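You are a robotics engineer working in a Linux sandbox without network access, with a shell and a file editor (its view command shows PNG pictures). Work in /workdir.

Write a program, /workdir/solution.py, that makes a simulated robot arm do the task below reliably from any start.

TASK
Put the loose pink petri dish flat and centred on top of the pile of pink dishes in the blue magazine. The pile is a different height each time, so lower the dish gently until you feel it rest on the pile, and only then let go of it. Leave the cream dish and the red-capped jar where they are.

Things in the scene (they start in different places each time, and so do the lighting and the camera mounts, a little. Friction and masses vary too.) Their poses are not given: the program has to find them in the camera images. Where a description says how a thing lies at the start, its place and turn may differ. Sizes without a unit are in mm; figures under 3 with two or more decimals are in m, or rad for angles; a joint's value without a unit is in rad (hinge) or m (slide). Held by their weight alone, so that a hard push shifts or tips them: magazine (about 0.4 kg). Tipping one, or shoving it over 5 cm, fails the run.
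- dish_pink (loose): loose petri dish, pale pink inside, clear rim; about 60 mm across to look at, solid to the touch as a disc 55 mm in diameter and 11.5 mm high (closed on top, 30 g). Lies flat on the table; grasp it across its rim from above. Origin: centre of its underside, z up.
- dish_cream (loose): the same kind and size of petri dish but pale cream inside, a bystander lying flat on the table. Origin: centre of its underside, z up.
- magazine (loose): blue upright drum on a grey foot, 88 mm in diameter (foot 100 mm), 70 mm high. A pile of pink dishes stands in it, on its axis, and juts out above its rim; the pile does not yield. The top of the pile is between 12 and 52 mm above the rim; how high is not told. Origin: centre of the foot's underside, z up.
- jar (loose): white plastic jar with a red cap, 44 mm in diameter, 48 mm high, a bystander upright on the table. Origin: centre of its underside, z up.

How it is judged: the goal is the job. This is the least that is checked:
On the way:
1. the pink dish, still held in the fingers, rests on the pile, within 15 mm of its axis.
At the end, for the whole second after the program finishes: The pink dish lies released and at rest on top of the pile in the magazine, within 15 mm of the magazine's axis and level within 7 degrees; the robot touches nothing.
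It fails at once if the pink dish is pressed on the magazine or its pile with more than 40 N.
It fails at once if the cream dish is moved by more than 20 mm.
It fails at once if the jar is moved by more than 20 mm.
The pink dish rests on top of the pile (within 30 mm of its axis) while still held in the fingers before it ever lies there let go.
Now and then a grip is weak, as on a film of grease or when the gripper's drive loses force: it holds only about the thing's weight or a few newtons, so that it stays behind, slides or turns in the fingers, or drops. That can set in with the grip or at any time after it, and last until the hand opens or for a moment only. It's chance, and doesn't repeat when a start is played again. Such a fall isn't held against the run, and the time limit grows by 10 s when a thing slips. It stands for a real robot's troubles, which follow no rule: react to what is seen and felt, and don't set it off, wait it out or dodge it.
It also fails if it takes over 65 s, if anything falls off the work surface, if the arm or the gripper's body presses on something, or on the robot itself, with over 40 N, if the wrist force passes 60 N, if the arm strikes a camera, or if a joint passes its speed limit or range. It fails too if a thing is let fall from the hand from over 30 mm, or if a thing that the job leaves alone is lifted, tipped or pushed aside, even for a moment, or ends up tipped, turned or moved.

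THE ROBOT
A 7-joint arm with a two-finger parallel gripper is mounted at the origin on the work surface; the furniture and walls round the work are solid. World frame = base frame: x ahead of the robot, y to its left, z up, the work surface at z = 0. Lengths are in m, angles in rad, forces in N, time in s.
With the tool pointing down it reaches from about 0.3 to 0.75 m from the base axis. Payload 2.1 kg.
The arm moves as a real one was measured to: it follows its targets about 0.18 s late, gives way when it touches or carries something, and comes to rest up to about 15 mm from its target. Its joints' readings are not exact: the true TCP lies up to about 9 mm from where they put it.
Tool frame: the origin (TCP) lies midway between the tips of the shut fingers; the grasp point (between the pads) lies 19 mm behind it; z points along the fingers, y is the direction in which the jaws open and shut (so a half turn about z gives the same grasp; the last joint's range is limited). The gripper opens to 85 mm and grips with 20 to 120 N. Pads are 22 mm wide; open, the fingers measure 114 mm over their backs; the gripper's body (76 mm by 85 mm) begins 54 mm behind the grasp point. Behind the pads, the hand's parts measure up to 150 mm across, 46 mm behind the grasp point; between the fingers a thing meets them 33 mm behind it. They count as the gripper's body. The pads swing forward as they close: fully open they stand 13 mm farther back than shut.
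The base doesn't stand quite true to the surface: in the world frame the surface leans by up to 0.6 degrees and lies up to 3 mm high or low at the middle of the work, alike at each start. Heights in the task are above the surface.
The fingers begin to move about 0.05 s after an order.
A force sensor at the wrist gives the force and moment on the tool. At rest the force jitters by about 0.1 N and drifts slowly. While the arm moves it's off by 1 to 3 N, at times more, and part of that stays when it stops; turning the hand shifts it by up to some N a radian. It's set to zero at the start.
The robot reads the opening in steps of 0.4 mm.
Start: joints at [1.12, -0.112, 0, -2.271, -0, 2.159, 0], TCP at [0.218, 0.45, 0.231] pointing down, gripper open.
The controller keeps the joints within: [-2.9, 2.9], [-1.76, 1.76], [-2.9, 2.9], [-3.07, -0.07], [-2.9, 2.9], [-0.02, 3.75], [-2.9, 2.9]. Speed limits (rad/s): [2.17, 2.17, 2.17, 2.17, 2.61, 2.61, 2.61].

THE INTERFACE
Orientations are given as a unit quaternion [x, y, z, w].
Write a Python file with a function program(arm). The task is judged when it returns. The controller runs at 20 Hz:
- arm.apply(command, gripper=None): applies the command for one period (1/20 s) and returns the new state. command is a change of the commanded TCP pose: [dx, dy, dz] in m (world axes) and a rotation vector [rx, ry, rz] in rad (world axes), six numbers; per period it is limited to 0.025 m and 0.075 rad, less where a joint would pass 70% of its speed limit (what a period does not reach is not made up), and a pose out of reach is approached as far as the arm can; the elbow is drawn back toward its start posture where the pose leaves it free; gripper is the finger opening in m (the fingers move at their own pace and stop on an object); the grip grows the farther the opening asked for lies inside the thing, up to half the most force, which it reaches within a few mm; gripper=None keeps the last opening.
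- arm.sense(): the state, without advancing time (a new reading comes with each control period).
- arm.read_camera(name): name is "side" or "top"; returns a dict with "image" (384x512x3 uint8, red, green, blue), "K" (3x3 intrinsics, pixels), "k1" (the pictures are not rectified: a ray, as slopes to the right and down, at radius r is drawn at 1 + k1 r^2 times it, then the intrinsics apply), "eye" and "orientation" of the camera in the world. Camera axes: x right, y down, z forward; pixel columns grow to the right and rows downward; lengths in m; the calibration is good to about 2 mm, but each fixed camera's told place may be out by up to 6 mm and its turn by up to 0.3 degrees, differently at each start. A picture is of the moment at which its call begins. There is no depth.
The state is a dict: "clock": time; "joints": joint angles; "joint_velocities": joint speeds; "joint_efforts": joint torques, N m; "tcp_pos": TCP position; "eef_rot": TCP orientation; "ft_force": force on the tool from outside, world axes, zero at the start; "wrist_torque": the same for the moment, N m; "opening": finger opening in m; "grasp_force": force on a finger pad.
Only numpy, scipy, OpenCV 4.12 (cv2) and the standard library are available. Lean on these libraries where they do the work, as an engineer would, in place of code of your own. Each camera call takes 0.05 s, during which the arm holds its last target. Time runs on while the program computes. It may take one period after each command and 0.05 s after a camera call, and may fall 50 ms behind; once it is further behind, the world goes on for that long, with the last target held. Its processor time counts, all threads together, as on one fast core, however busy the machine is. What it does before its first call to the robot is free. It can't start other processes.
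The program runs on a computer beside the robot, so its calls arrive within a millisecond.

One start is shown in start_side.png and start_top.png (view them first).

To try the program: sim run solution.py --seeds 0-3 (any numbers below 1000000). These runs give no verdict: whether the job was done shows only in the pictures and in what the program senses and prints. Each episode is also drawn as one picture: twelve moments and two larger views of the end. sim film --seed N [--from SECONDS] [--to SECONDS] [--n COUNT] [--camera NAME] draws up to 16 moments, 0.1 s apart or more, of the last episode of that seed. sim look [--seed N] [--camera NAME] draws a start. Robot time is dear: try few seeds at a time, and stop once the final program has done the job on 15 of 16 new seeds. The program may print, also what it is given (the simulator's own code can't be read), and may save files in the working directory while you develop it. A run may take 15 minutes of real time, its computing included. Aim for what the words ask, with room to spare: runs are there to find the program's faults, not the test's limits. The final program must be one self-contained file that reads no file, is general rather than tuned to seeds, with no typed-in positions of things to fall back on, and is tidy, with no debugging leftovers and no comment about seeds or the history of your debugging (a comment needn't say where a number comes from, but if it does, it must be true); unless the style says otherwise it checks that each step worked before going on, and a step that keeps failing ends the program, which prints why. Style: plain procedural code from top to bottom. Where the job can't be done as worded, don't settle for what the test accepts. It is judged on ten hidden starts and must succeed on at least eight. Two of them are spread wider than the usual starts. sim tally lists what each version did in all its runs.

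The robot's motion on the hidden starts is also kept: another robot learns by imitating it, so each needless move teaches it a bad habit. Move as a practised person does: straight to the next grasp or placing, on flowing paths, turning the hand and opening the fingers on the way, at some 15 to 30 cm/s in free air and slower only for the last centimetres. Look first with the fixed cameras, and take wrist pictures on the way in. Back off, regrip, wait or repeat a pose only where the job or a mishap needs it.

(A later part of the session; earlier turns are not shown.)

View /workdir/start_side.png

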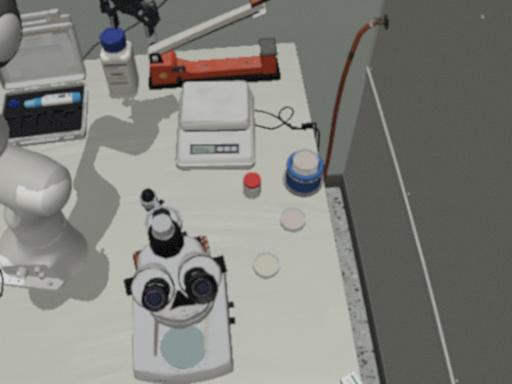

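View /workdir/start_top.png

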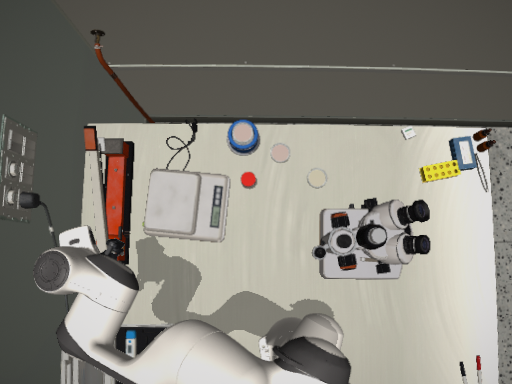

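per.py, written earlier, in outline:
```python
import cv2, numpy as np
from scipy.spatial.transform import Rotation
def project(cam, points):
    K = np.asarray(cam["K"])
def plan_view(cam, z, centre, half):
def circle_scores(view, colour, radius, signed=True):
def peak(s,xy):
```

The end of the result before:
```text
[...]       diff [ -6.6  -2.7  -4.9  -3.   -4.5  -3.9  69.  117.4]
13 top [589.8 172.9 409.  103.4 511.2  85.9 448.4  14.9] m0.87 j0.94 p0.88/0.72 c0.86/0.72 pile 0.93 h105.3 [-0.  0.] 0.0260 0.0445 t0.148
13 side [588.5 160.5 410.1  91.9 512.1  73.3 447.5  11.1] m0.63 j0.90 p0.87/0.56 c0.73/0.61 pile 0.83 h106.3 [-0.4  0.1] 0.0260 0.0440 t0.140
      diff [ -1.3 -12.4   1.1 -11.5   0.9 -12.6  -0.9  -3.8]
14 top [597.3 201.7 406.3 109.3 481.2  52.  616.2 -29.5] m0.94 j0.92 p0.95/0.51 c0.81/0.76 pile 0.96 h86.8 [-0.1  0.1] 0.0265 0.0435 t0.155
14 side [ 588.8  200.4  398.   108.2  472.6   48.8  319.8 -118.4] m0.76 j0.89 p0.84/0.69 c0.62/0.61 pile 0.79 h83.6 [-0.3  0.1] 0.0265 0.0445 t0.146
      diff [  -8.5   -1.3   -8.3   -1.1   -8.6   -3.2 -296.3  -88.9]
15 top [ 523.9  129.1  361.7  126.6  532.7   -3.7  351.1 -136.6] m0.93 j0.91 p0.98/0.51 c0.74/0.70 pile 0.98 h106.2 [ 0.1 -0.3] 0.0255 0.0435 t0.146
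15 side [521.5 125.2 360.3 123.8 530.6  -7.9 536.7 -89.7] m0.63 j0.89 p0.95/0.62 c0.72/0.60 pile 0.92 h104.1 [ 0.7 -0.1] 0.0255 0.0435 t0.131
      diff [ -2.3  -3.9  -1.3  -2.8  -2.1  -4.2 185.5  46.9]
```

```bash
cd /workdir; cp per.py ex1.py; cat >> ex1.py <<'E'
import pickle
from scipy.interpolate import BPoly
def program(arm):
    log=[];pics=[]
    def snap(tag):
        for n in ('side','top'):
            s=arm.sense(); pics.append((tag,n,s,arm.read_camera(n)))
    snap('start')
    C=(.53,.05);H=(.14,.3);o=[]
    for c in (pics[1][3],pics[0][3]):
        m,_=find(c,BLUE,.044,.07,C,H) if not o else find(c,BLUE,.044,.07,m,.06)
        j,_=find(c,RED,.022,.048,(.45,.1),.15)
        p,_=find(c,PINK,.026,.011,C,H,[(np.r_[m,.1],.05),(np.r_[j,.048],.03)])
        o.append((m,p))
    q,sq=find(c,PINK,.026,.1,m,.06)
    e=np.array(c['eye']);dirn=(q-e[:2])/(.1-e[2]); h=.1+(m-q)@dirn/(dirn@dirn)
    m,p=np.mean(o,0);print(m,p,h)
    s=arm.sense()
    S=dict(cmd=s['tcp_pos'].copy(),rot=Rotation.from_quat(s['eef_rot']),hist=[s['tcp_pos'].copy()]*5,bias=np.zeros(3),yaw=1.12,tag='')
    def step(ref,yaw,g=None,gain=.12):
        s=arm.sense()
        S['bias']+=gain*(.6*S['hist'][-4]+.4*S['hist'][-5]-s['tcp_pos'])
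        S['hist'].append(np.array(ref));S['yaw']=yaw
        R=Rotation.from_euler('xz',[np.pi,yaw])
        s=arm.apply(np.r_[ref+S['bias']-S['cmd'],(R*S['rot'].inv()).as_rotvec()],g)
        S['cmd']=ref+S['bias'];S['rot']=R
        log.append(dict(s,ref=np.array(ref),cmd=S['cmd'].copy(),yaw=yaw,tag=S['tag']));return s
    def move(pts,yaw,T,g=None):
        b=BPoly(np.array([S['hist'][-1]]+pts)[:,None],[0,1]);y0=S['yaw']
        for u in np.linspace(0,1,int(T*20)+1)[1:]:
            w=u*u*(3-2*u);step(b(w),y0+(yaw-y0)*w,g)
    def hold(n,g=None,gain=.12):
        for i in range(n):step(S['hist'][-1],S['yaw'],g,gain)
    def touch(zmin):
        f0=arm.sense()['ft_force'][2]
        while S['hist'][-1][2]>zmin:
            s=step(S['hist'][-1]-[0,0,.001],S['yaw'],gain=np.array([.12,.12,0]))
            if s['ft_force'][2]-f0>5:break
        print('touch',s['tcp_pos'],s['ft_force'],S['hist'][-1]);return s
    Y=np.pi/2
    S['tag']='go';move([np.r_[p,.26],np.r_[p,.2],np.r_[p,.05]],Y,3.5);snap('moving');hold(15);snap('above')
    S['tag']='touch';s=touch(-.04);snap('table')
    S['tag']='up';move([np.r_[p,s['tcp_pos'][2]+.011]],Y,.4);hold(6)
    S['tag']='close';hold(20,.045,0);snap('grasp')
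    S['tag']='carry';move([np.r_[p,h+.05],np.r_[p,h+.06],np.r_[m,h+.07],np.r_[m,h+.03]],Y,2.2);snap('moving');hold(15);snap('over')
    S['tag']='place';touch(h-.03);hold(5,gain=0);snap('rest')
    S['tag']='open';hold(12,.08,0);snap('open')
    move([np.r_[m,h+.08]],Y,1);hold(6);snap('end')
    pickle.dump((log,pics,o,h),open('/workdir/data/e_%d.pkl'%(pics[1][3]['eye'][0]*1e7),'wb'))
E
sim run ex1.py --seeds 0-2
```

```text
seed 0: ran (19.0 s)
  peaks (forces smoothed over 0.04 s; joint_speed as a share of its limit): {'wrist_N': 19.43, 'joint_speed': 0.33}
  printed:
    [0.57583998 0.25253838] [ 0.49326981 -0.03544482] 0.11388225668762207
    touch [ 0.49357931 -0.03578251 -0.00856149] [-9.25776868  0.35753915  7.27488538] [ 0.49326981 -0.03544482 -0.018     ]
    touch [0.57556575 0.2519038  0.11743358] [-3.8877011  -0.51910367  5.04928299] [0.57583998 0.25253838 0.09888226]
seed 1: ran (18.9 s)
  peaks (forces smoothed over 0.04 s; joint_speed as a share of its limit): {'wrist_N': 18.84, 'joint_speed': 0.36}
  printed:
    [0.51603359 0.12000976] [ 0.55472551 -0.06568934] 0.0926411128342847
    touch [ 0.55511501 -0.06587857 -0.00848539] [-1.66348678  1.42089965  5.33484013] [ 0.55472551 -0.06568934 -0.022     ]
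    touch [0.51830685 0.12042935 0.09576179] [-1.25953374  0.58456988  5.29392475] [0.51603359 0.12000976 0.08364111]
seed 2: ran (18.65 s)
  peaks (forces smoothed over 0.04 s; joint_speed as a share of its limit): {'wrist_N': 17.71, 'joint_speed': 0.38}
  printed:
    [0.49647212 0.06022799] [ 0.52821454 -0.11154696] 0.10434856107407096
    touch [ 0.52872986 -0.11184348 -0.00843769] [-2.4655217   0.93551315  7.06921585] [ 0.52821454 -0.11154696 -0.019     ]
    touch [0.5000944  0.06074214 0.10870938] [-1.32878188  0.55923845  5.49023333] [0.49647212 0.06022799 0.09734856]
seed 0 drawn, picture: /workdir/pics/film_19_0.png
seed 1 drawn, picture: /workdir/pics/film_19_1.png
seed 2 drawn, picture: /workdir/pics/film_19_2.png
3 run
```

View /workdir/pics/film_19_2.png

```bash
cd /workdir; python3 -c "import matplotlib" ; cat > v4.py <<'E'
import pickle,glob
from per import *
np.set_printoptions(precision=1,suppress=True,linewidth=200)
E=[pickle.load(open(f,'rb')) for f in sorted(glob.glob('data/e_*.pkl'))]
rows=[]
for log,pics,o,h in E:
    r=[]
    for tag,n,s,c in pics:
        if n=='side' and tag in('above','table','grasp','over','rest'):
            u,v=project(c,s['tcp_pos']);ui,vi=int(u),int(v)
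            im=cv2.resize(cv2.getRectSubPix(c['image'],(71,91),(ui,vi-15)),None,fx=5,fy=5,interpolation=cv2.INTER_CUBIC)
            Rm=Rotation.from_quat(s['eef_rot'])
            for sg in(-1,1):
              for x in(-.011,.011):
                a=project(c,s['tcp_pos']+Rm.apply([x,sg*s['opening']/2,-.013 if s['opening']>.08 else -.004]))
                cv2.circle(im,(int((a[0]-ui+35.5)*5),int((a[1]-vi+60.5)*5)),2,(255,0,0),-1)
            r.append(im)
    rows.append(np.hstack(r))
cv2.imwrite('pics/a.png',np.vstack(rows)[...,::-1])
log=E[0][0]
for i,l in enumerate(log):
    if i%3==0 or l['tag'] in('close','up'):print('%.2f'%l['clock'],l['tag'],l['tcp_pos']*1e3,'ref-',(l['ref']-l['tcp_pos'])*1e3,'bias',(l['cmd']-l['ref'])*1e3,'F',l['ft_force'],'%.1f %.1f'%(l['opening']*1e3,l['grasp_force']),(Rotation.from_quat(l['eef_rot'])*Rotation.from_euler('xz',[np.pi,l['yaw']]).inv()).as_rotvec(degrees=True))
print(log[100]['joints'].round(2).tolist())
E
python3 v4.py
```

View /workdir/pics/a.png

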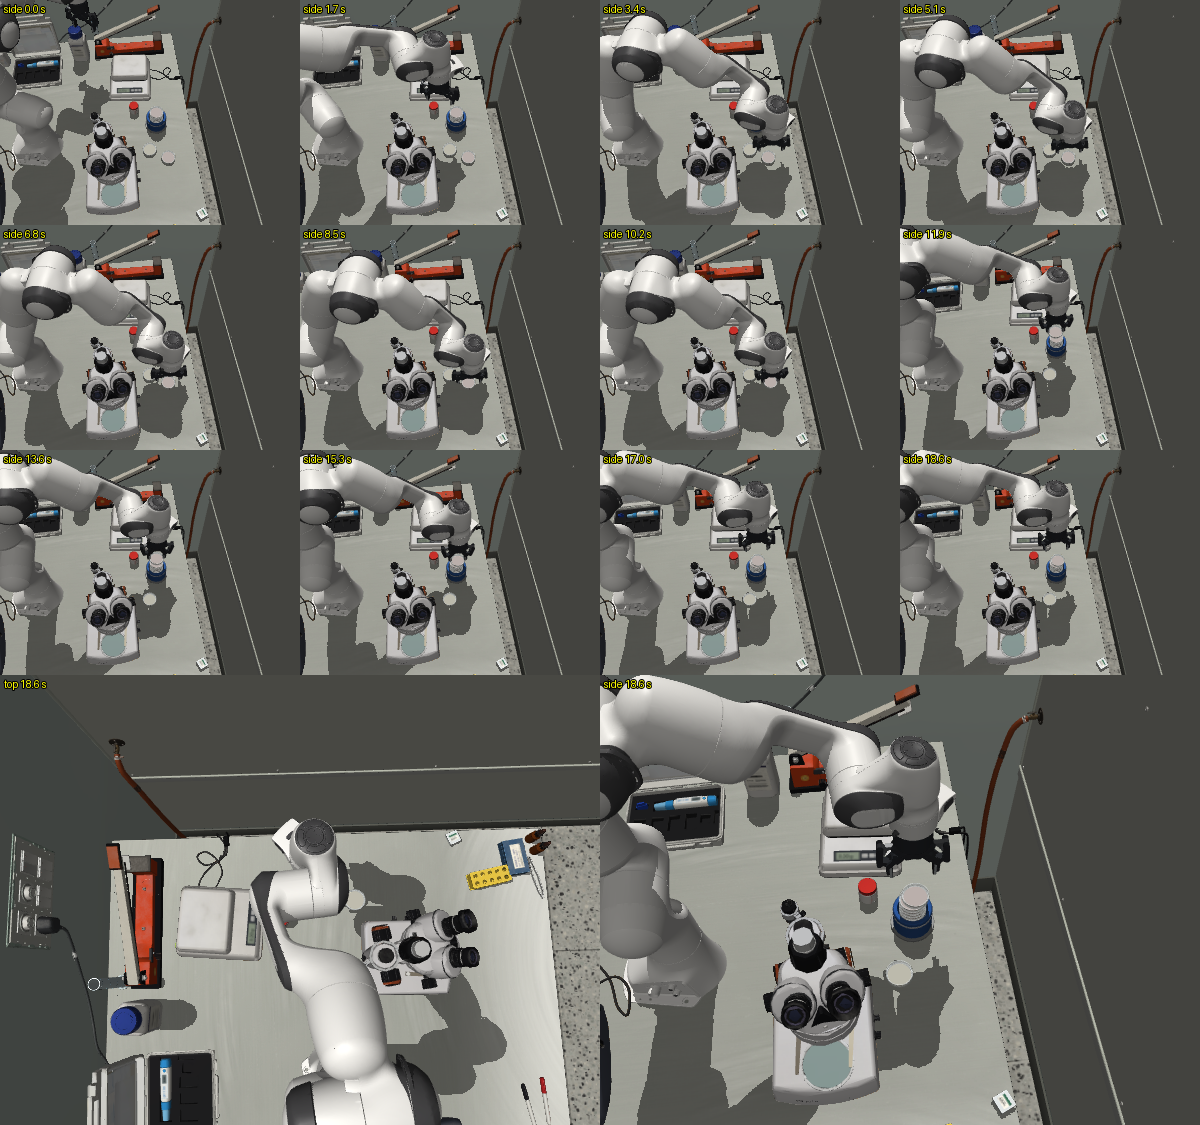

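```text
0.15 go [218.  450.4 232. ] ref- [ 0.6 -1.   0. ] bias [0. 0. 0.] F [-0.1  0.   0. ] 85.4 0.0 [ 0.1 -0.  -0. ]
0.30 go [218.6 450.2 232. ] ref- [  8.1 -15.5   0.7] bias [-0.  0. -0.] F [-0.7  0.2 -0.2] 85.4 0.0 [ 0.1 -0.  -0.3]
0.45 go [225.8 444.8 231.2] ref- [ 17.5 -40.2   2.9] bias [-0.1 -0.8  0.1] F [-0.6  0.8 -0.8] 85.4 0.0 [ 0.   0.1 -1.4]
0.60 go [244.2 422.5 229.9] ref- [ 22.5 -60.4   5.9] bias [-0.6 -4.3  0.9] F [-1.9  2.  -0.4] 85.4 0.0 [-0.2  0.3 -2.3]
0.75 go [272.7 380.1 232.2] ref- [ 22.2 -69.    5.2] bias [-2.5 -9.1  2.4] F [ 0.1  0.5 -0.8] 85.4 0.0 [-0.5  0.3 -3. ]
0.90 go [304.  322.9 237.5] ref- [ 21.9 -68.    1. ] bias [ -6.4 -12.6   3.3] F [ 1.5 -1.   0.8] 85.4 0.0 [-0.6  0.2 -3.6]
1.05 go [332.9 259.2 241.8] ref- [ 24.9 -62.1  -3.3] bias [-11.  -13.3   2.7] F [ 0.3 -0.7  0.6] 85.4 0.0 [-0.6  0.2 -4.1]
1.20 go [358.6 196.7 242.8] ref- [ 30.4 -55.9  -5.6] bias [-14.4 -11.4   1.3] F [-1.4 -0.9 -0.1] 85.4 0.0 [-0.4  0.1 -4.3]
1.35 go [381.3 139.1 240.3] ref- [ 36.7 -50.8  -6.3] bias [-15.2  -8.3  -0.1] F [-0.6 -0.5 -0.9] 85.4 0.0 [-0.2  0.2 -4.4]
1.50 go [399.2  88.8 235.5] ref- [ 44.7 -47.4  -6.7] bias [-12.6  -5.2  -0.8] F [ 0.9 -1.3 -1.4] 85.4 0.0 [ 0.4  0.3 -4.4]
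1.65 go [419.2  45.7 230.5] ref- [ 46.8 -44.5  -9.2] bias [-6.2 -3.6 -1.1] F [-0.7  0.1 -0.2] 85.4 0.0 [ 1.2 -0.1 -4.2]
1.80 go [444.2   5.1 224.5] ref- [ 40.  -36.9 -13. ] bias [ 1.4 -3.1 -1.6] F [-0.3  0.  -0.2] 85.4 0.0 [ 0.7 -0.7 -3.9]
1.95 go [468.8 -27.3 215.4] ref- [ 29.7 -30.5 -15.9] bias [ 7.6 -2.8 -2.4] F [-1.6 -0.1  0.3] 85.4 0.0 [ 0.6 -0.7 -3.8]
2.10 go [490.6 -52.9 202.9] ref- [ 18.7 -24.4 -17.5] bias [11.5 -3.2 -3.2] F [ 1.1  0.  -0.4] 85.4 0.0 [ 0.5 -0.6 -3.8]
2.25 go [507.5 -73.6 187.5] ref- [  9.4 -17.4 -17.9] bias [13.  -3.9 -3.7] F [-0.5 -0.7  0.3] 85.4 0.0 [ 0.1 -0.3 -3.6]
2.40 go [518.6 -90.5 170.6] ref- [  3.4  -9.7 -18.2] bias [12.7 -4.1 -3.6] F [-0.8  0.4  0.3] 85.4 0.0 [-0.2 -0.1 -3.5]
2.55 go [ 524.9 -101.4  153.3] ref- [  0.2  -4.5 -18.7] bias [11.7 -3.5 -3.1] F [-0.4 -0.4  0.7] 85.4 0.0 [-0.5  0.1 -3.2]
2.70 go [ 527.9 -107.3  135.7] ref- [ -1.   -1.8 -19.1] bias [10.4 -2.7 -2.5] F [-0.3 -0.2 -0.2] 85.4 0.0 [-0.6  0.3 -3. ]
2.85 go [ 529.5 -110.2  118.8] ref- [ -1.8  -0.4 -19.5] bias [ 9.4 -2.  -2.2] F [-0.5  0.8 -0.2] 85.4 0.0 [-0.7  0.4 -2.7]
3.00 go [ 530.9 -111.6  102.5] ref- [ -2.9   0.3 -19.1] bias [ 8.3 -1.6 -2.2] F [ 0.5 -0.   0.4] 85.4 0.0 [-0.8  0.5 -2.5]
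3.15 go [ 531.9 -112.2   86.9] ref- [ -3.8   0.7 -17.1] bias [ 7.  -1.2 -2.6] F [0.8 0.1 0.5] 85.4 0.0 [-0.9  0.5 -2.2]
3.30 go [ 532.4 -112.6   72.5] ref- [ -4.2   1.1 -13.2] bias [ 5.6 -0.8 -3.1] F [ 0.4 -0.4  0. ] 85.4 0.0 [-1.   0.6 -1.9]
3.45 go [ 532.4 -112.9   60.6] ref- [-4.2  1.3 -8.2] bias [ 4.  -0.4 -3.3] F [-0.2  0.9 -0.1] 85.4 0.0 [-1.   0.7 -1.6]
3.60 go [ 532.4 -112.7   52.4] ref- [-4.1  1.2 -2.4] bias [ 2.5  0.1 -3.2] F [0.  0.4 0. ] 85.4 0.0 [-1.   0.7 -1.3]
3.85 go [ 532.3 -111.9   48.4] ref- [-4.1  0.4  1.6] bias [ 1.1  0.4 -2.2] F [-0.   0.5  0.5] 85.4 0.0 [-0.7  0.6 -1.2]
4.00 go [ 532.4 -111.3   47.8] ref- [-4.2 -0.3  2.2] bias [-0.4  0.4 -1.6] F [0.3 0.8 0.2] 85.4 0.0 [-0.5  0.6 -1.2]
4.15 go [ 532.3 -110.8   47. ] ref- [-4.1 -0.8  3. ] bias [-1.9  0.3 -0.7] F [-0.1  0.5  0.2] 85.4 0.0 [-0.3  0.6 -1.3]
4.30 go [ 531.9 -110.5   46. ] ref- [-3.7 -1.   4. ] bias [-3.3 -0.   0.5] F [0.4 0.4 0. ] 85.4 0.0 [-0.   0.5 -1.4]
4.45 go [ 531.3 -111.    45.6] ref- [-3.  -0.5  4.4] bias [-4.6 -0.4  2. ] F [0.3 0.7 0.1] 85.4 0.0 [ 0.   0.6 -1.3]
4.70 touch [ 530.1 -111.8   47.1] ref- [-1.8  0.2 -0.1] bias [-5.4 -0.4  2. ] F [0.1 0.2 0.5] 85.4 0.0 [ 0.1  0.5 -1.1]
4.85 touch [ 529.1 -111.3   45.9] ref- [-0.9 -0.2 -1.9] bias [-6.  -0.3  2. ] F [ 0.5  0.7 -0.3] 85.4 0.0 [ 0.2  0.5 -1. ]
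5.00 touch [ 527.7 -110.9   44. ] ref- [ 0.5 -0.7 -3. ] bias [-6.1 -0.5  2. ] F [-0.1  0.4 -0.8] 85.4 0.0 [ 0.3  0.4 -0.8]
5.15 touch [ 526.5 -110.6   42.3] ref- [ 1.7 -0.9 -4.3] bias [-5.8 -0.7  2. ] F [-0.1  0.2 -0.2] 85.4 0.0 [ 0.3  0.4 -0.7]
5.30 touch [ 525.9 -110.6   41.2] ref- [ 2.3 -1.  -6.2] bias [-5.1 -1.1  2. ] F [ 0.   0.6 -0.3] 85.4 0.0 [ 0.4  0.3 -0.6]
5.45 touch [ 525.6 -110.5   40.1] ref- [ 2.6 -1.  -8.1] bias [-4.2 -1.4  2. ] F [0.1 0.3 0.1] 85.4 0.0 [ 0.5  0.2 -0.5]
5.60 touch [ 525.8 -110.7   38. ] ref- [ 2.5 -0.8 -9. ] bias [-3.3 -1.8  2. ] F [0.  1.  0.2] 85.4 0.0 [ 0.5  0.2 -0.5]
5.75 touch [ 525.6 -110.9   34.9] ref- [ 2.6 -0.6 -8.9] bias [-2.4 -2.   2. ] F [0.4 0.1 0.1] 85.4 0.0 [ 0.5  0.2 -0.4]
5.90 touch [ 525.4 -111.1   31.5] ref- [ 2.8 -0.4 -8.5] bias [-1.4 -2.2  2. ] F [0.3 0.1 0.1] 85.4 0.0 [ 0.5  0.2 -0.3]
6.05 touch [ 525.2 -111.1   28.3] ref- [ 3.  -0.4 -8.3] bias [-0.4 -2.4  2. ] F [-0.5  0.7  0.5] 85.4 0.0 [ 0.5  0.2 -0.2]
6.20 touch [ 525.1 -111.1   25.4] ref- [ 3.1 -0.4 -8.4] bias [ 0.7 -2.5  2. ] F [ 0.5  0.7 -0.2] 85.4 0.0 [ 0.5  0.2 -0.1]
6.35 touch [ 525.  -111.1   22.4] ref- [ 3.3 -0.5 -8.4] bias [ 1.8 -2.7  2. ] F [0.1 1.2 0.1] 85.4 0.0 [0.5 0.2 0. ]
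6.50 touch [ 524.8 -111.1   19.4] ref- [ 3.4 -0.5 -8.4] bias [ 3.  -2.9  2. ] F [ 0.1  0.1 -0.1] 85.4 0.0 [0.5 0.2 0.1]
6.65 touch [ 524.6 -111.    16.5] ref- [ 3.6 -0.5 -8.5] bias [ 4.3 -3.   2. ] F [-0.1  0.2 -0.6] 85.4 0.0 [0.5 0.2 0.2]
6.80 touch [ 524.9 -111.1   13.6] ref- [ 3.3 -0.5 -8.6] bias [ 5.6 -3.2  2. ] F [ 0.8  0.8 -0.1] 85.4 0.0 [0.5 0.2 0.3]
6.95 touch [ 525.9 -111.3   10.9] ref- [ 2.3 -0.3 -8.9] bias [ 6.6 -3.4  2. ] F [0.2 0.5 0.1] 85.4 0.0 [0.5 0.2 0.4]
7.10 touch [ 527.  -111.5    7.9] ref- [ 1.2 -0.1 -8.9] bias [ 7.3 -3.4  2. ] F [0.1 0.6 0.3] 85.4 0.0 [0.5 0.2 0.4]
7.25 touch [ 527.9 -111.6    4.9] ref- [ 0.3  0.  -8.9] bias [ 7.7 -3.4  2. ] F [-0.2  0.3  0.1] 85.4 0.0 [0.5 0.2 0.4]
7.40 touch [ 528.3 -111.7    1.9] ref- [-0.1  0.2 -8.9] bias [ 7.7 -3.4  2. ] F [ 0.   0.5 -0.1] 85.4 0.0 [0.4 0.2 0.4]
7.55 touch [ 528.4 -111.7   -1.2] ref- [-0.2  0.2 -8.8] bias [ 7.7 -3.3  2. ] F [0.4 0.4 0.2] 85.4 0.0 [0.4 0.2 0.4]
7.70 touch [ 528.4 -111.8   -4.2] ref- [-0.2  0.2 -8.8] bias [ 7.6 -3.3  2. ] F [ 0.2  0.8 -0.2] 85.4 0.0 [0.4 0.2 0.4]
7.85 touch [ 528.4 -111.8   -7.1] ref- [-0.1  0.2 -8.9] bias [ 7.5 -3.2  2. ] F [-0.3  0.1 -0.1] 85.4 0.0 [0.4 0.2 0.4]
8.00 touch [ 528.7 -111.8   -8.4] ref- [ -0.5   0.3 -10.6] bias [ 7.5 -3.1  2. ] F [-2.5  0.9  7.1] 85.4 3.8 [0.4 0.2 0.4]
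8.15 up [ 528.7 -111.8   -8.5] ref- [-0.5  0.2 -9.6] bias [ 7.4 -3.1  1.2] F [-2.7  1.3  7.9] 85.4 4.0 [0.4 0.2 0.4]
8.20 up [ 528.8 -111.8   -8.4] ref- [-0.5  0.2 -7.2] bias [ 7.4 -3.1  0.2] F [-3.   1.2  8.2] 85.4 4.1 [0.4 0.2 0.4]
8.25 up [ 528.7 -111.8   -8.5] ref- [-0.5  0.3 -3.7] bias [ 7.3 -3.  -0.9] F [-3.3  1.1  7.3] 85.4 3.4 [0.4 0.2 0.4]
8.30 up [ 528.8 -111.8   -8.5] ref- [-0.5  0.3  0.2] bias [ 7.2 -3.  -2.1] F [-3.6  1.3  7.3] 85.4 3.5 [0.4 0.2 0.4]
8.35 up [ 528.8 -111.8   -8.4] ref- [-0.6  0.3  4.1] bias [ 7.2 -3.  -3.3] F [-3.3  1.3  6. ] 85.4 2.8 [0.4 0.2 0.4]
8.40 up [ 528.8 -111.9   -8.4] ref- [-0.6  0.3  7.6] bias [ 7.1 -2.9 -4.3] F [-2.8  1.1  4.1] 85.4 2.0 [0.4 0.2 0.4]
8.45 up [ 528.9 -111.8   -8.3] ref- [-0.7  0.3  9.9] bias [ 7.  -2.9 -4.9] F [-2.2  0.8  2.5] 85.4 1.3 [0.3 0.2 0.4]
8.50 up [ 529.1 -111.9   -8.2] ref- [-0.9  0.4 10.7] bias [ 6.9 -2.9 -5.1] F [ 0.2  0.2 -0.5] 85.4 0.0 [0.3 0.2 0.4]
8.55 up [ 529.7 -112.    -7.8] ref- [-1.5  0.4 10.4] bias [ 6.8 -2.8 -4.8] F [ 0.4  0.7 -0.4] 85.4 0.0 [0.3 0.1 0.4]
8.60 up [ 530.6 -112.1   -7.3] ref- [-2.4  0.6  9.9] bias [ 6.7 -2.8 -4.1] F [ 0.5  0.4 -0.5] 85.4 0.0 [0.3 0.  0.4]
8.65 up [ 531.4 -112.2   -6.9] ref- [-3.2  0.7  9.5] bias [ 6.4 -2.7 -3.2] F [0.4 0.3 0. ] 85.4 0.0 [ 0.3 -0.   0.4]
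8.70 up [ 531.9 -112.4   -6.6] ref- [-3.7  0.8  9.2] bias [ 6.  -2.6 -2.1] F [ 0.4  0.4 -0. ] 85.4 0.0 [ 0.2 -0.1  0.4]
8.75 up [ 532.3 -112.4   -6.3] ref- [-4.1  0.8  8.8] bias [ 5.6 -2.5 -1. ] F [ 0.4  0.5 -0.4] 85.4 0.0 [ 0.2 -0.1  0.4]
8.80 up [ 532.5 -112.4   -5.9] ref- [-4.3  0.9  8.5] bias [ 5.1 -2.4  0.1] F [ 0.2  0.4 -0.1] 85.4 0.0 [ 0.2 -0.2  0.4]
8.85 close [ 532.8 -112.5   -5.4] ref- [-4.6  1.   8. ] bias [ 5.1 -2.4  0.1] F [ 0.   0.5 -0.1] 85.4 0.0 [ 0.2 -0.2  0.4]
8.90 close [ 533.3 -112.6   -4.7] ref- [-5.1  1.1  7.3] bias [ 5.1 -2.4  0.1] F [ 0.3  0.7 -0.1] 79.8 0.0 [ 0.2 -0.3  0.4]
8.95 close [ 533.4 -112.7   -3.9] ref- [-5.2  1.1  6.4] bias [ 5.1 -2.4  0.1] F [-21.5   0.2  38.9] 73.3 22.7 [ 0.2 -0.3  0.4]
9.00 close [ 530.9 -112.9   -1. ] ref- [-2.7  1.4  3.5] bias [ 5.1 -2.4  0.1] F [-1.1  0.3  1.1] 66.2 0.4 [0.3 0.2 0.4]
9.05 close [ 532.1 -113.5    1.4] ref- [-3.9  1.9  1.1] bias [ 5.1 -2.4  0.1] F [ 0.3 -0.2  1.1] 59.0 0.0 [ 0.3 -0.   0.4]
9.10 close [ 532.9 -113.7    2.9] ref- [-4.7  2.1 -0.3] bias [ 5.1 -2.4  0.1] F [-1.   0.3  0.3] 52.5 65.1 [ 0.2 -0.2  0.4]
9.15 close [ 533.8 -113.7    4.2] ref- [-5.5  2.1 -1.6] bias [ 5.1 -2.4  0.1] F [ 0.5 -0.2  0.4] 52.2 62.5 [ 0.2 -0.3  0.3]
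9.20 close [ 533.8 -113.4    4.1] ref- [-5.6  1.8 -1.6] bias [ 5.1 -2.4  0.1] F [-0.1  0.6 -1. ] 52.2 62.5 [ 0.2 -0.3  0.3]
9.25 close [ 533.8 -113.     3.9] ref- [-5.6  1.4 -1.4] bias [ 5.1 -2.4  0.1] F [ 0.5  0.5 -0.5] 52.2 62.6 [ 0.3 -0.3  0.4]
9.30 close [ 533.8 -112.7    3.9] ref- [-5.6  1.1 -1.3] bias [ 5.1 -2.4  0.1] F [ 0.2  0.3 -0.4] 52.2 62.6 [ 0.3 -0.3  0.4]
9.35 close [ 533.8 -112.5    3.9] ref- [-5.6  0.9 -1.3] bias [ 5.1 -2.4  0.1] F [ 0.3  0.6 -0.5] 52.2 62.6 [ 0.3 -0.3  0.4]
9.40 close [ 533.8 -112.3    3.9] ref- [-5.6  0.8 -1.3] bias [ 5.1 -2.4  0.1] F [ 0.2  0.6 -0.2] 52.2 62.6 [ 0.3 -0.3  0.4]
9.45 close [ 533.8 -112.3    3.9] ref- [-5.6  0.7 -1.3] bias [ 5.1 -2.4  0.1] F [ 0.   0.6 -0.6] 52.2 62.6 [ 0.3 -0.3  0.4]
9.50 close [ 533.9 -112.4    3.9] ref- [-5.7  0.8 -1.3] bias [ 5.1 -2.4  0.1] F [ 0.3  0.5 -0.5] 52.2 62.6 [ 0.3 -0.3  0.4]
9.55 close [ 533.9 -112.4    3.9] ref- [-5.7  0.8 -1.3] bias [ 5.1 -2.4  0.1] F [ 0.1  0.5 -0.3] 52.2 62.6 [ 0.3 -0.3  0.4]
9.60 close [ 533.8 -112.4    3.8] ref- [-5.6  0.8 -1.3] bias [ 5.1 -2.4  0.1] F [ 0.2  0.2 -0.4] 52.2 62.6 [ 0.3 -0.3  0.4]
9.65 close [ 533.8 -112.5    3.8] ref- [-5.6  0.9 -1.3] bias [ 5.1 -2.4  0.1] F [ 0.1  0.3 -0.3] 52.2 62.6 [ 0.3 -0.3  0.4]
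9.70 close [ 533.8 -112.5    3.8] ref- [-5.6  1.  -1.3] bias [ 5.1 -2.4  0.1] F [ 0.2  0.4 -0.2] 52.2 62.6 [ 0.3 -0.3  0.4]
9.75 close [ 533.8 -112.5    3.8] ref- [-5.6  1.  -1.3] bias [ 5.1 -2.4  0.1] F [ 0.1  0.4 -0.1] 52.2 62.6 [ 0.3 -0.3  0.4]
9.80 close [ 533.8 -112.6    3.8] ref- [-5.6  1.  -1.3] bias [ 5.1 -2.4  0.1] F [ 0.3  0.3 -0.3] 52.2 62.6 [ 0.3 -0.3  0.4]
10.00 carry [ 533.7 -112.5    3.8] ref- [-5.5  1.   2.4] bias [ 3.7 -2.2 -0.2] F [ 0.1  0.5 -0.2] 52.2 62.6 [ 0.3 -0.3  0.4]
10.15 carry [ 533.8 -112.6    4. ] ref- [-5.6  1.1 19.3] bias [ 1.7 -1.8 -0.6] F [-0.1  0.4 -1. ] 52.2 62.6 [ 0.3 -0.3  0.4]
10.30 carry [ 535.  -112.8   10.9] ref- [-6.8  1.7 38.5] bias [-0.4 -1.4  0.8] F [ 0.7 -0.1 -2.3] 52.2 62.6 [ 0.2 -0.4  0.4]
10.45 carry [ 536.6 -112.3   33.6] ref- [-8.8  3.1 45.2] bias [-3.  -1.   4.8] F [-0.   0.5 -1.4] 52.2 62.6 [ 0.3 -0.4  0.4]
10.60 carry [ 537.5 -110.6   68.6] ref- [-10.7   6.8  37.7] bias [-6.3 -0.6  8.6] F [ 0.3  0.6 -0.7] 52.2 62.6 [ 0.5 -0.5  0.4]
10.75 carry [ 535.7 -105.9  105.2] ref- [-11.   13.3  23.7] bias [-9.7 -0.2  9.8] F [1.2 1.  0. ] 52.2 62.6 [ 0.7 -0.6  0.4]
10.90 carry [530.4 -95.8 133.5] ref- [-9.1 21.7 11.6] bias [-12.5   0.2   8.2] F [ 0.1 -0.3  2.1] 52.2 62.6 [ 0.8 -0.6  0.4]
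11.05 carry [523.3 -78.1 150.2] ref- [-6.7 29.3  4.7] bias [-13.9   0.8   5.4] F [-0.1  0.3  1.8] 52.2 62.6 [ 1.  -0.5  0.4]
11.20 carry [516.6 -51.7 157.6] ref- [-5.4 32.2  1.5] bias [-14.1   1.    3.3] F [0.5 0.4 1.1] 52.2 62.6 [ 1.1 -0.4  0.5]
11.35 carry [510.1 -20.6 159.1] ref- [-4.2 30.2 -0.6] bias [-13.8   0.5   2.4] F [-1.1 -0.1 -1. ] 52.2 62.6 [ 1.1 -0.2  0.7]
11.50 carry [502.8   9.6 157.8] ref- [-1.5 24.1 -3.3] bias [-12.9  -0.7   2.5] F [-0.5  1.2 -0.7] 52.2 62.6 [1.1 0.2 0.8]
11.65 carry [496.1  33.8 154.7] ref- [ 2.3 16.  -6.3] bias [-11.3  -2.    2.8] F [-0.   0.7 -0.5] 52.2 62.6 [1.  0.7 0.8]
11.80 carry [492.1  49.3 150.8] ref- [ 4.8  8.5 -9.1] bias [-9.1 -2.9  2.8] F [-0.7  1.1  0.2] 52.2 62.6 [1.  0.8 0.7]
11.95 carry [490.   56.1 147.3] ref- [  6.5   4.  -10.9] bias [-6.7 -3.1  1.9] F [0.1 0.7 0.8] 52.2 62.6 [0.9 0.6 0.5]
12.10 carry [490.2  57.9 143.1] ref- [ 6.3  2.3 -8.8] bias [-4.2 -2.6 -0. ] F [ 0.   0.7 -0.5] 52.2 62.6 [0.9 0.5 0.4]
12.35 carry [491.4  58.6 136.1] ref- [ 5.1  1.6 -1.8] bias [-2.2 -2.  -0.9] F [ 0.4  0.4 -0.3] 52.2 62.6 [0.9 0.5 0.3]
12.50 carry [491.8  59.2 134.8] ref- [ 4.7  1.  -0.5] bias [-0.5 -1.4 -1.3] F [ 0.2 -0.  -0.6] 52.2 62.6 [0.9 0.5 0.4]
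12.65 carry [492.   60.  134.4] ref- [ 4.4  0.3 -0.1] bias [ 1.2 -1.2 -1.5] F [ 0.1  0.3 -0.2] 52.2 62.6 [0.9 0.4 0.4]
12.80 carry [492.3  60.2 134.1] ref- [4.2 0.  0.3] bias [ 2.8 -1.1 -1.4] F [ 0.3  0.7 -0.2] 52.2 62.6 [0.9 0.4 0.4]
12.95 carry [492.5  60.  133.7] ref- [3.9 0.2 0.7] bias [ 4.2 -1.1 -1.3] F [ 0.2  0.1 -0.2] 52.2 62.6 [0.9 0.3 0.4]
13.20 place [493.3  59.9 133.4] ref- [ 3.2  0.4 -2. ] bias [ 5.5 -1.  -1.3] F [ 0.2  0.4 -0.3] 52.2 62.6 [0.9 0.3 0.3]
13.35 place [494.1  60.  131.7] ref- [ 2.4  0.2 -3.4] bias [ 6.6 -0.9 -1.3] F [ 0.1  0.5 -0.8] 52.2 62.6 [0.9 0.3 0.4]
13.50 place [495.   60.1 128.6] ref- [ 1.5  0.1 -3.3] bias [ 7.3 -0.8 -1.3] F [ 0.3  0.4 -0.3] 52.2 62.6 [0.9 0.3 0.4]
13.65 place [495.8  60.1 125.3] ref- [ 0.7  0.1 -2.9] bias [ 7.7 -0.7 -1.3] F [0.4 0.3 0. ] 52.2 62.6 [0.9 0.3 0.4]
13.80 place [496.4  60.2 122.1] ref- [ 0.1  0.  -2.8] bias [ 7.9 -0.7 -1.3] F [ 0.1  0.2 -0.3] 52.2 62.6 [0.9 0.3 0.4]
13.95 place [496.8  60.3 119.2] ref- [-0.4 -0.1 -2.9] bias [ 7.9 -0.7 -1.3] F [ 0.1  0.6 -0.3] 52.2 62.6 [0.9 0.3 0.4]
14.10 place [497.2  60.3 116.4] ref- [-0.7 -0.1 -3.1] bias [ 7.7 -0.7 -1.3] F [ 0.6  0.3 -0.2] 52.2 62.6 [0.9 0.3 0.3]
14.25 place [497.6  60.4 113.6] ref- [-1.1 -0.2 -3.3] bias [ 7.4 -0.8 -1.3] F [ 0.2  0.6 -0.3] 52.2 62.6 [0.9 0.4 0.3]
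14.40 place [498.   60.4 110.8] ref- [-1.5 -0.2 -3.5] bias [ 6.9 -0.9 -1.3] F [ 0.4  0.1 -0.6] 52.2 62.6 [0.9 0.4 0.3]
14.55 place [498.6  60.6 109. ] ref- [-2.1 -0.3 -4.6] bias [ 6.4 -0.9 -1.3] F [-0.2  0.6  1.2] 52.2 62.8 [0.9 0.3 0.3]
14.70 place [499.2  60.7 108.9] ref- [-2.8 -0.4 -7.5] bias [ 5.5 -1.1 -1.3] F [-0.7  0.6  3.5] 52.2 62.9 [0.9 0.2 0.3]
14.85 place [499.9  60.7 108.7] ref- [ -3.4  -0.5 -10.4] bias [ 4.5 -1.2 -1.3] F [-1.3  0.6  4.7] 52.2 63.1 [0.9 0.  0.3]
15.00 place [500.5  60.8 108.7] ref- [ -4.   -0.6 -11.3] bias [ 4.1 -1.3 -1.3] F [-1.6  0.6  6.1] 52.2 63.2 [ 0.9 -0.1  0.3]
15.15 place [500.7  60.8 108.6] ref- [ -4.2  -0.5 -11.3] bias [ 4.1 -1.3 -1.3] F [-1.7  0.7  6.3] 52.2 63.2 [ 0.9 -0.1  0.3]
15.40 open [500.2  60.6 106.1] ref- [-3.7 -0.4 -8.7] bias [ 4.1 -1.3 -1.3] F [-0.   0.5  0.8] 65.4 0.0 [0.9 0.  0.3]
15.55 open [499.4  60.3 100. ] ref- [-2.9 -0.1 -2.6] bias [ 4.1 -1.3 -1.3] F [ 0.1  0.6 -0.2] 80.1 0.0 [0.8 0.4 0.3]
15.70 open [499.1  60.3  97.5] ref- [-2.7 -0.1 -0.1] bias [ 4.1 -1.3 -1.3] F [ 0.3  0.5 -0. ] 80.1 0.0 [0.8 0.5 0.3]
15.85 open [499.2  60.3  97.5] ref- [-2.7 -0.1 -0.1] bias [ 4.1 -1.3 -1.3] F [-0.   0.5  0.2] 80.1 0.0 [0.8 0.4 0.3]
16.10 open [499.3  60.3  97.5] ref- [-2.8 -0.1  5.1] bias [ 3.1 -1.3 -1.3] F [0.1 0.6 0.1] 80.1 0.0 [0.8 0.4 0.3]
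16.25 open [499.4  60.4  97.8] ref- [-2.9 -0.2 18.4] bias [ 2.1 -1.4 -1.1] F [ 0.   0.4 -0.4] 80.1 0.0 [0.8 0.4 0.3]
16.40 open [500.6  60.6 104. ] ref- [-4.1 -0.4 30.3] bias [ 0.8 -1.5  1. ] F [ 0.9  0.2 -1. ] 80.1 0.0 [0.8 0.  0.3]
16.55 open [500.4  60.5 121.2] ref- [-3.9 -0.3 32.6] bias [-0.6 -1.6  4.9] F [ 0.3 -0.4 -1.2] 80.1 0.0 [ 0.8 -0.1  0.4]
16.70 open [499.9  60.3 145.8] ref- [-3.4 -0.1 24.9] bias [-2.  -1.7  8.2] F [-1.   0.5  0.1] 80.1 0.0 [ 0.7 -0.2  0.4]
16.85 open [498.4  60.1 169.5] ref- [-1.9  0.2 12.4] bias [-3.1 -1.7  9.4] F [ 0.5 -0.1  0.7] 80.1 0.0 [ 0.7 -0.4  0.4]
17.00 open [496.5  59.8 185. ] ref- [ 0.   0.5 -0.7] bias [-3.5 -1.6  8.6] F [ 0.7 -0.2  0.4] 80.1 0.0 [ 0.6 -0.5  0.5]
17.15 open [495.3  59.7 189.4] ref- [ 1.2  0.5 -5.1] bias [-3.4 -1.4  6.9] F [-0.2  0.7  0.4] 80.1 0.0 [ 0.6 -0.6  0.5]
[-0.01, 0.33, -0.19, -2.26, 0.13, 2.58, -1.86]
Traceback (most recent call last):
  File "<string>", line 1, in <module>
    import matplotlib
ModuleNotFoundError: No module named 'matplotlib'
```

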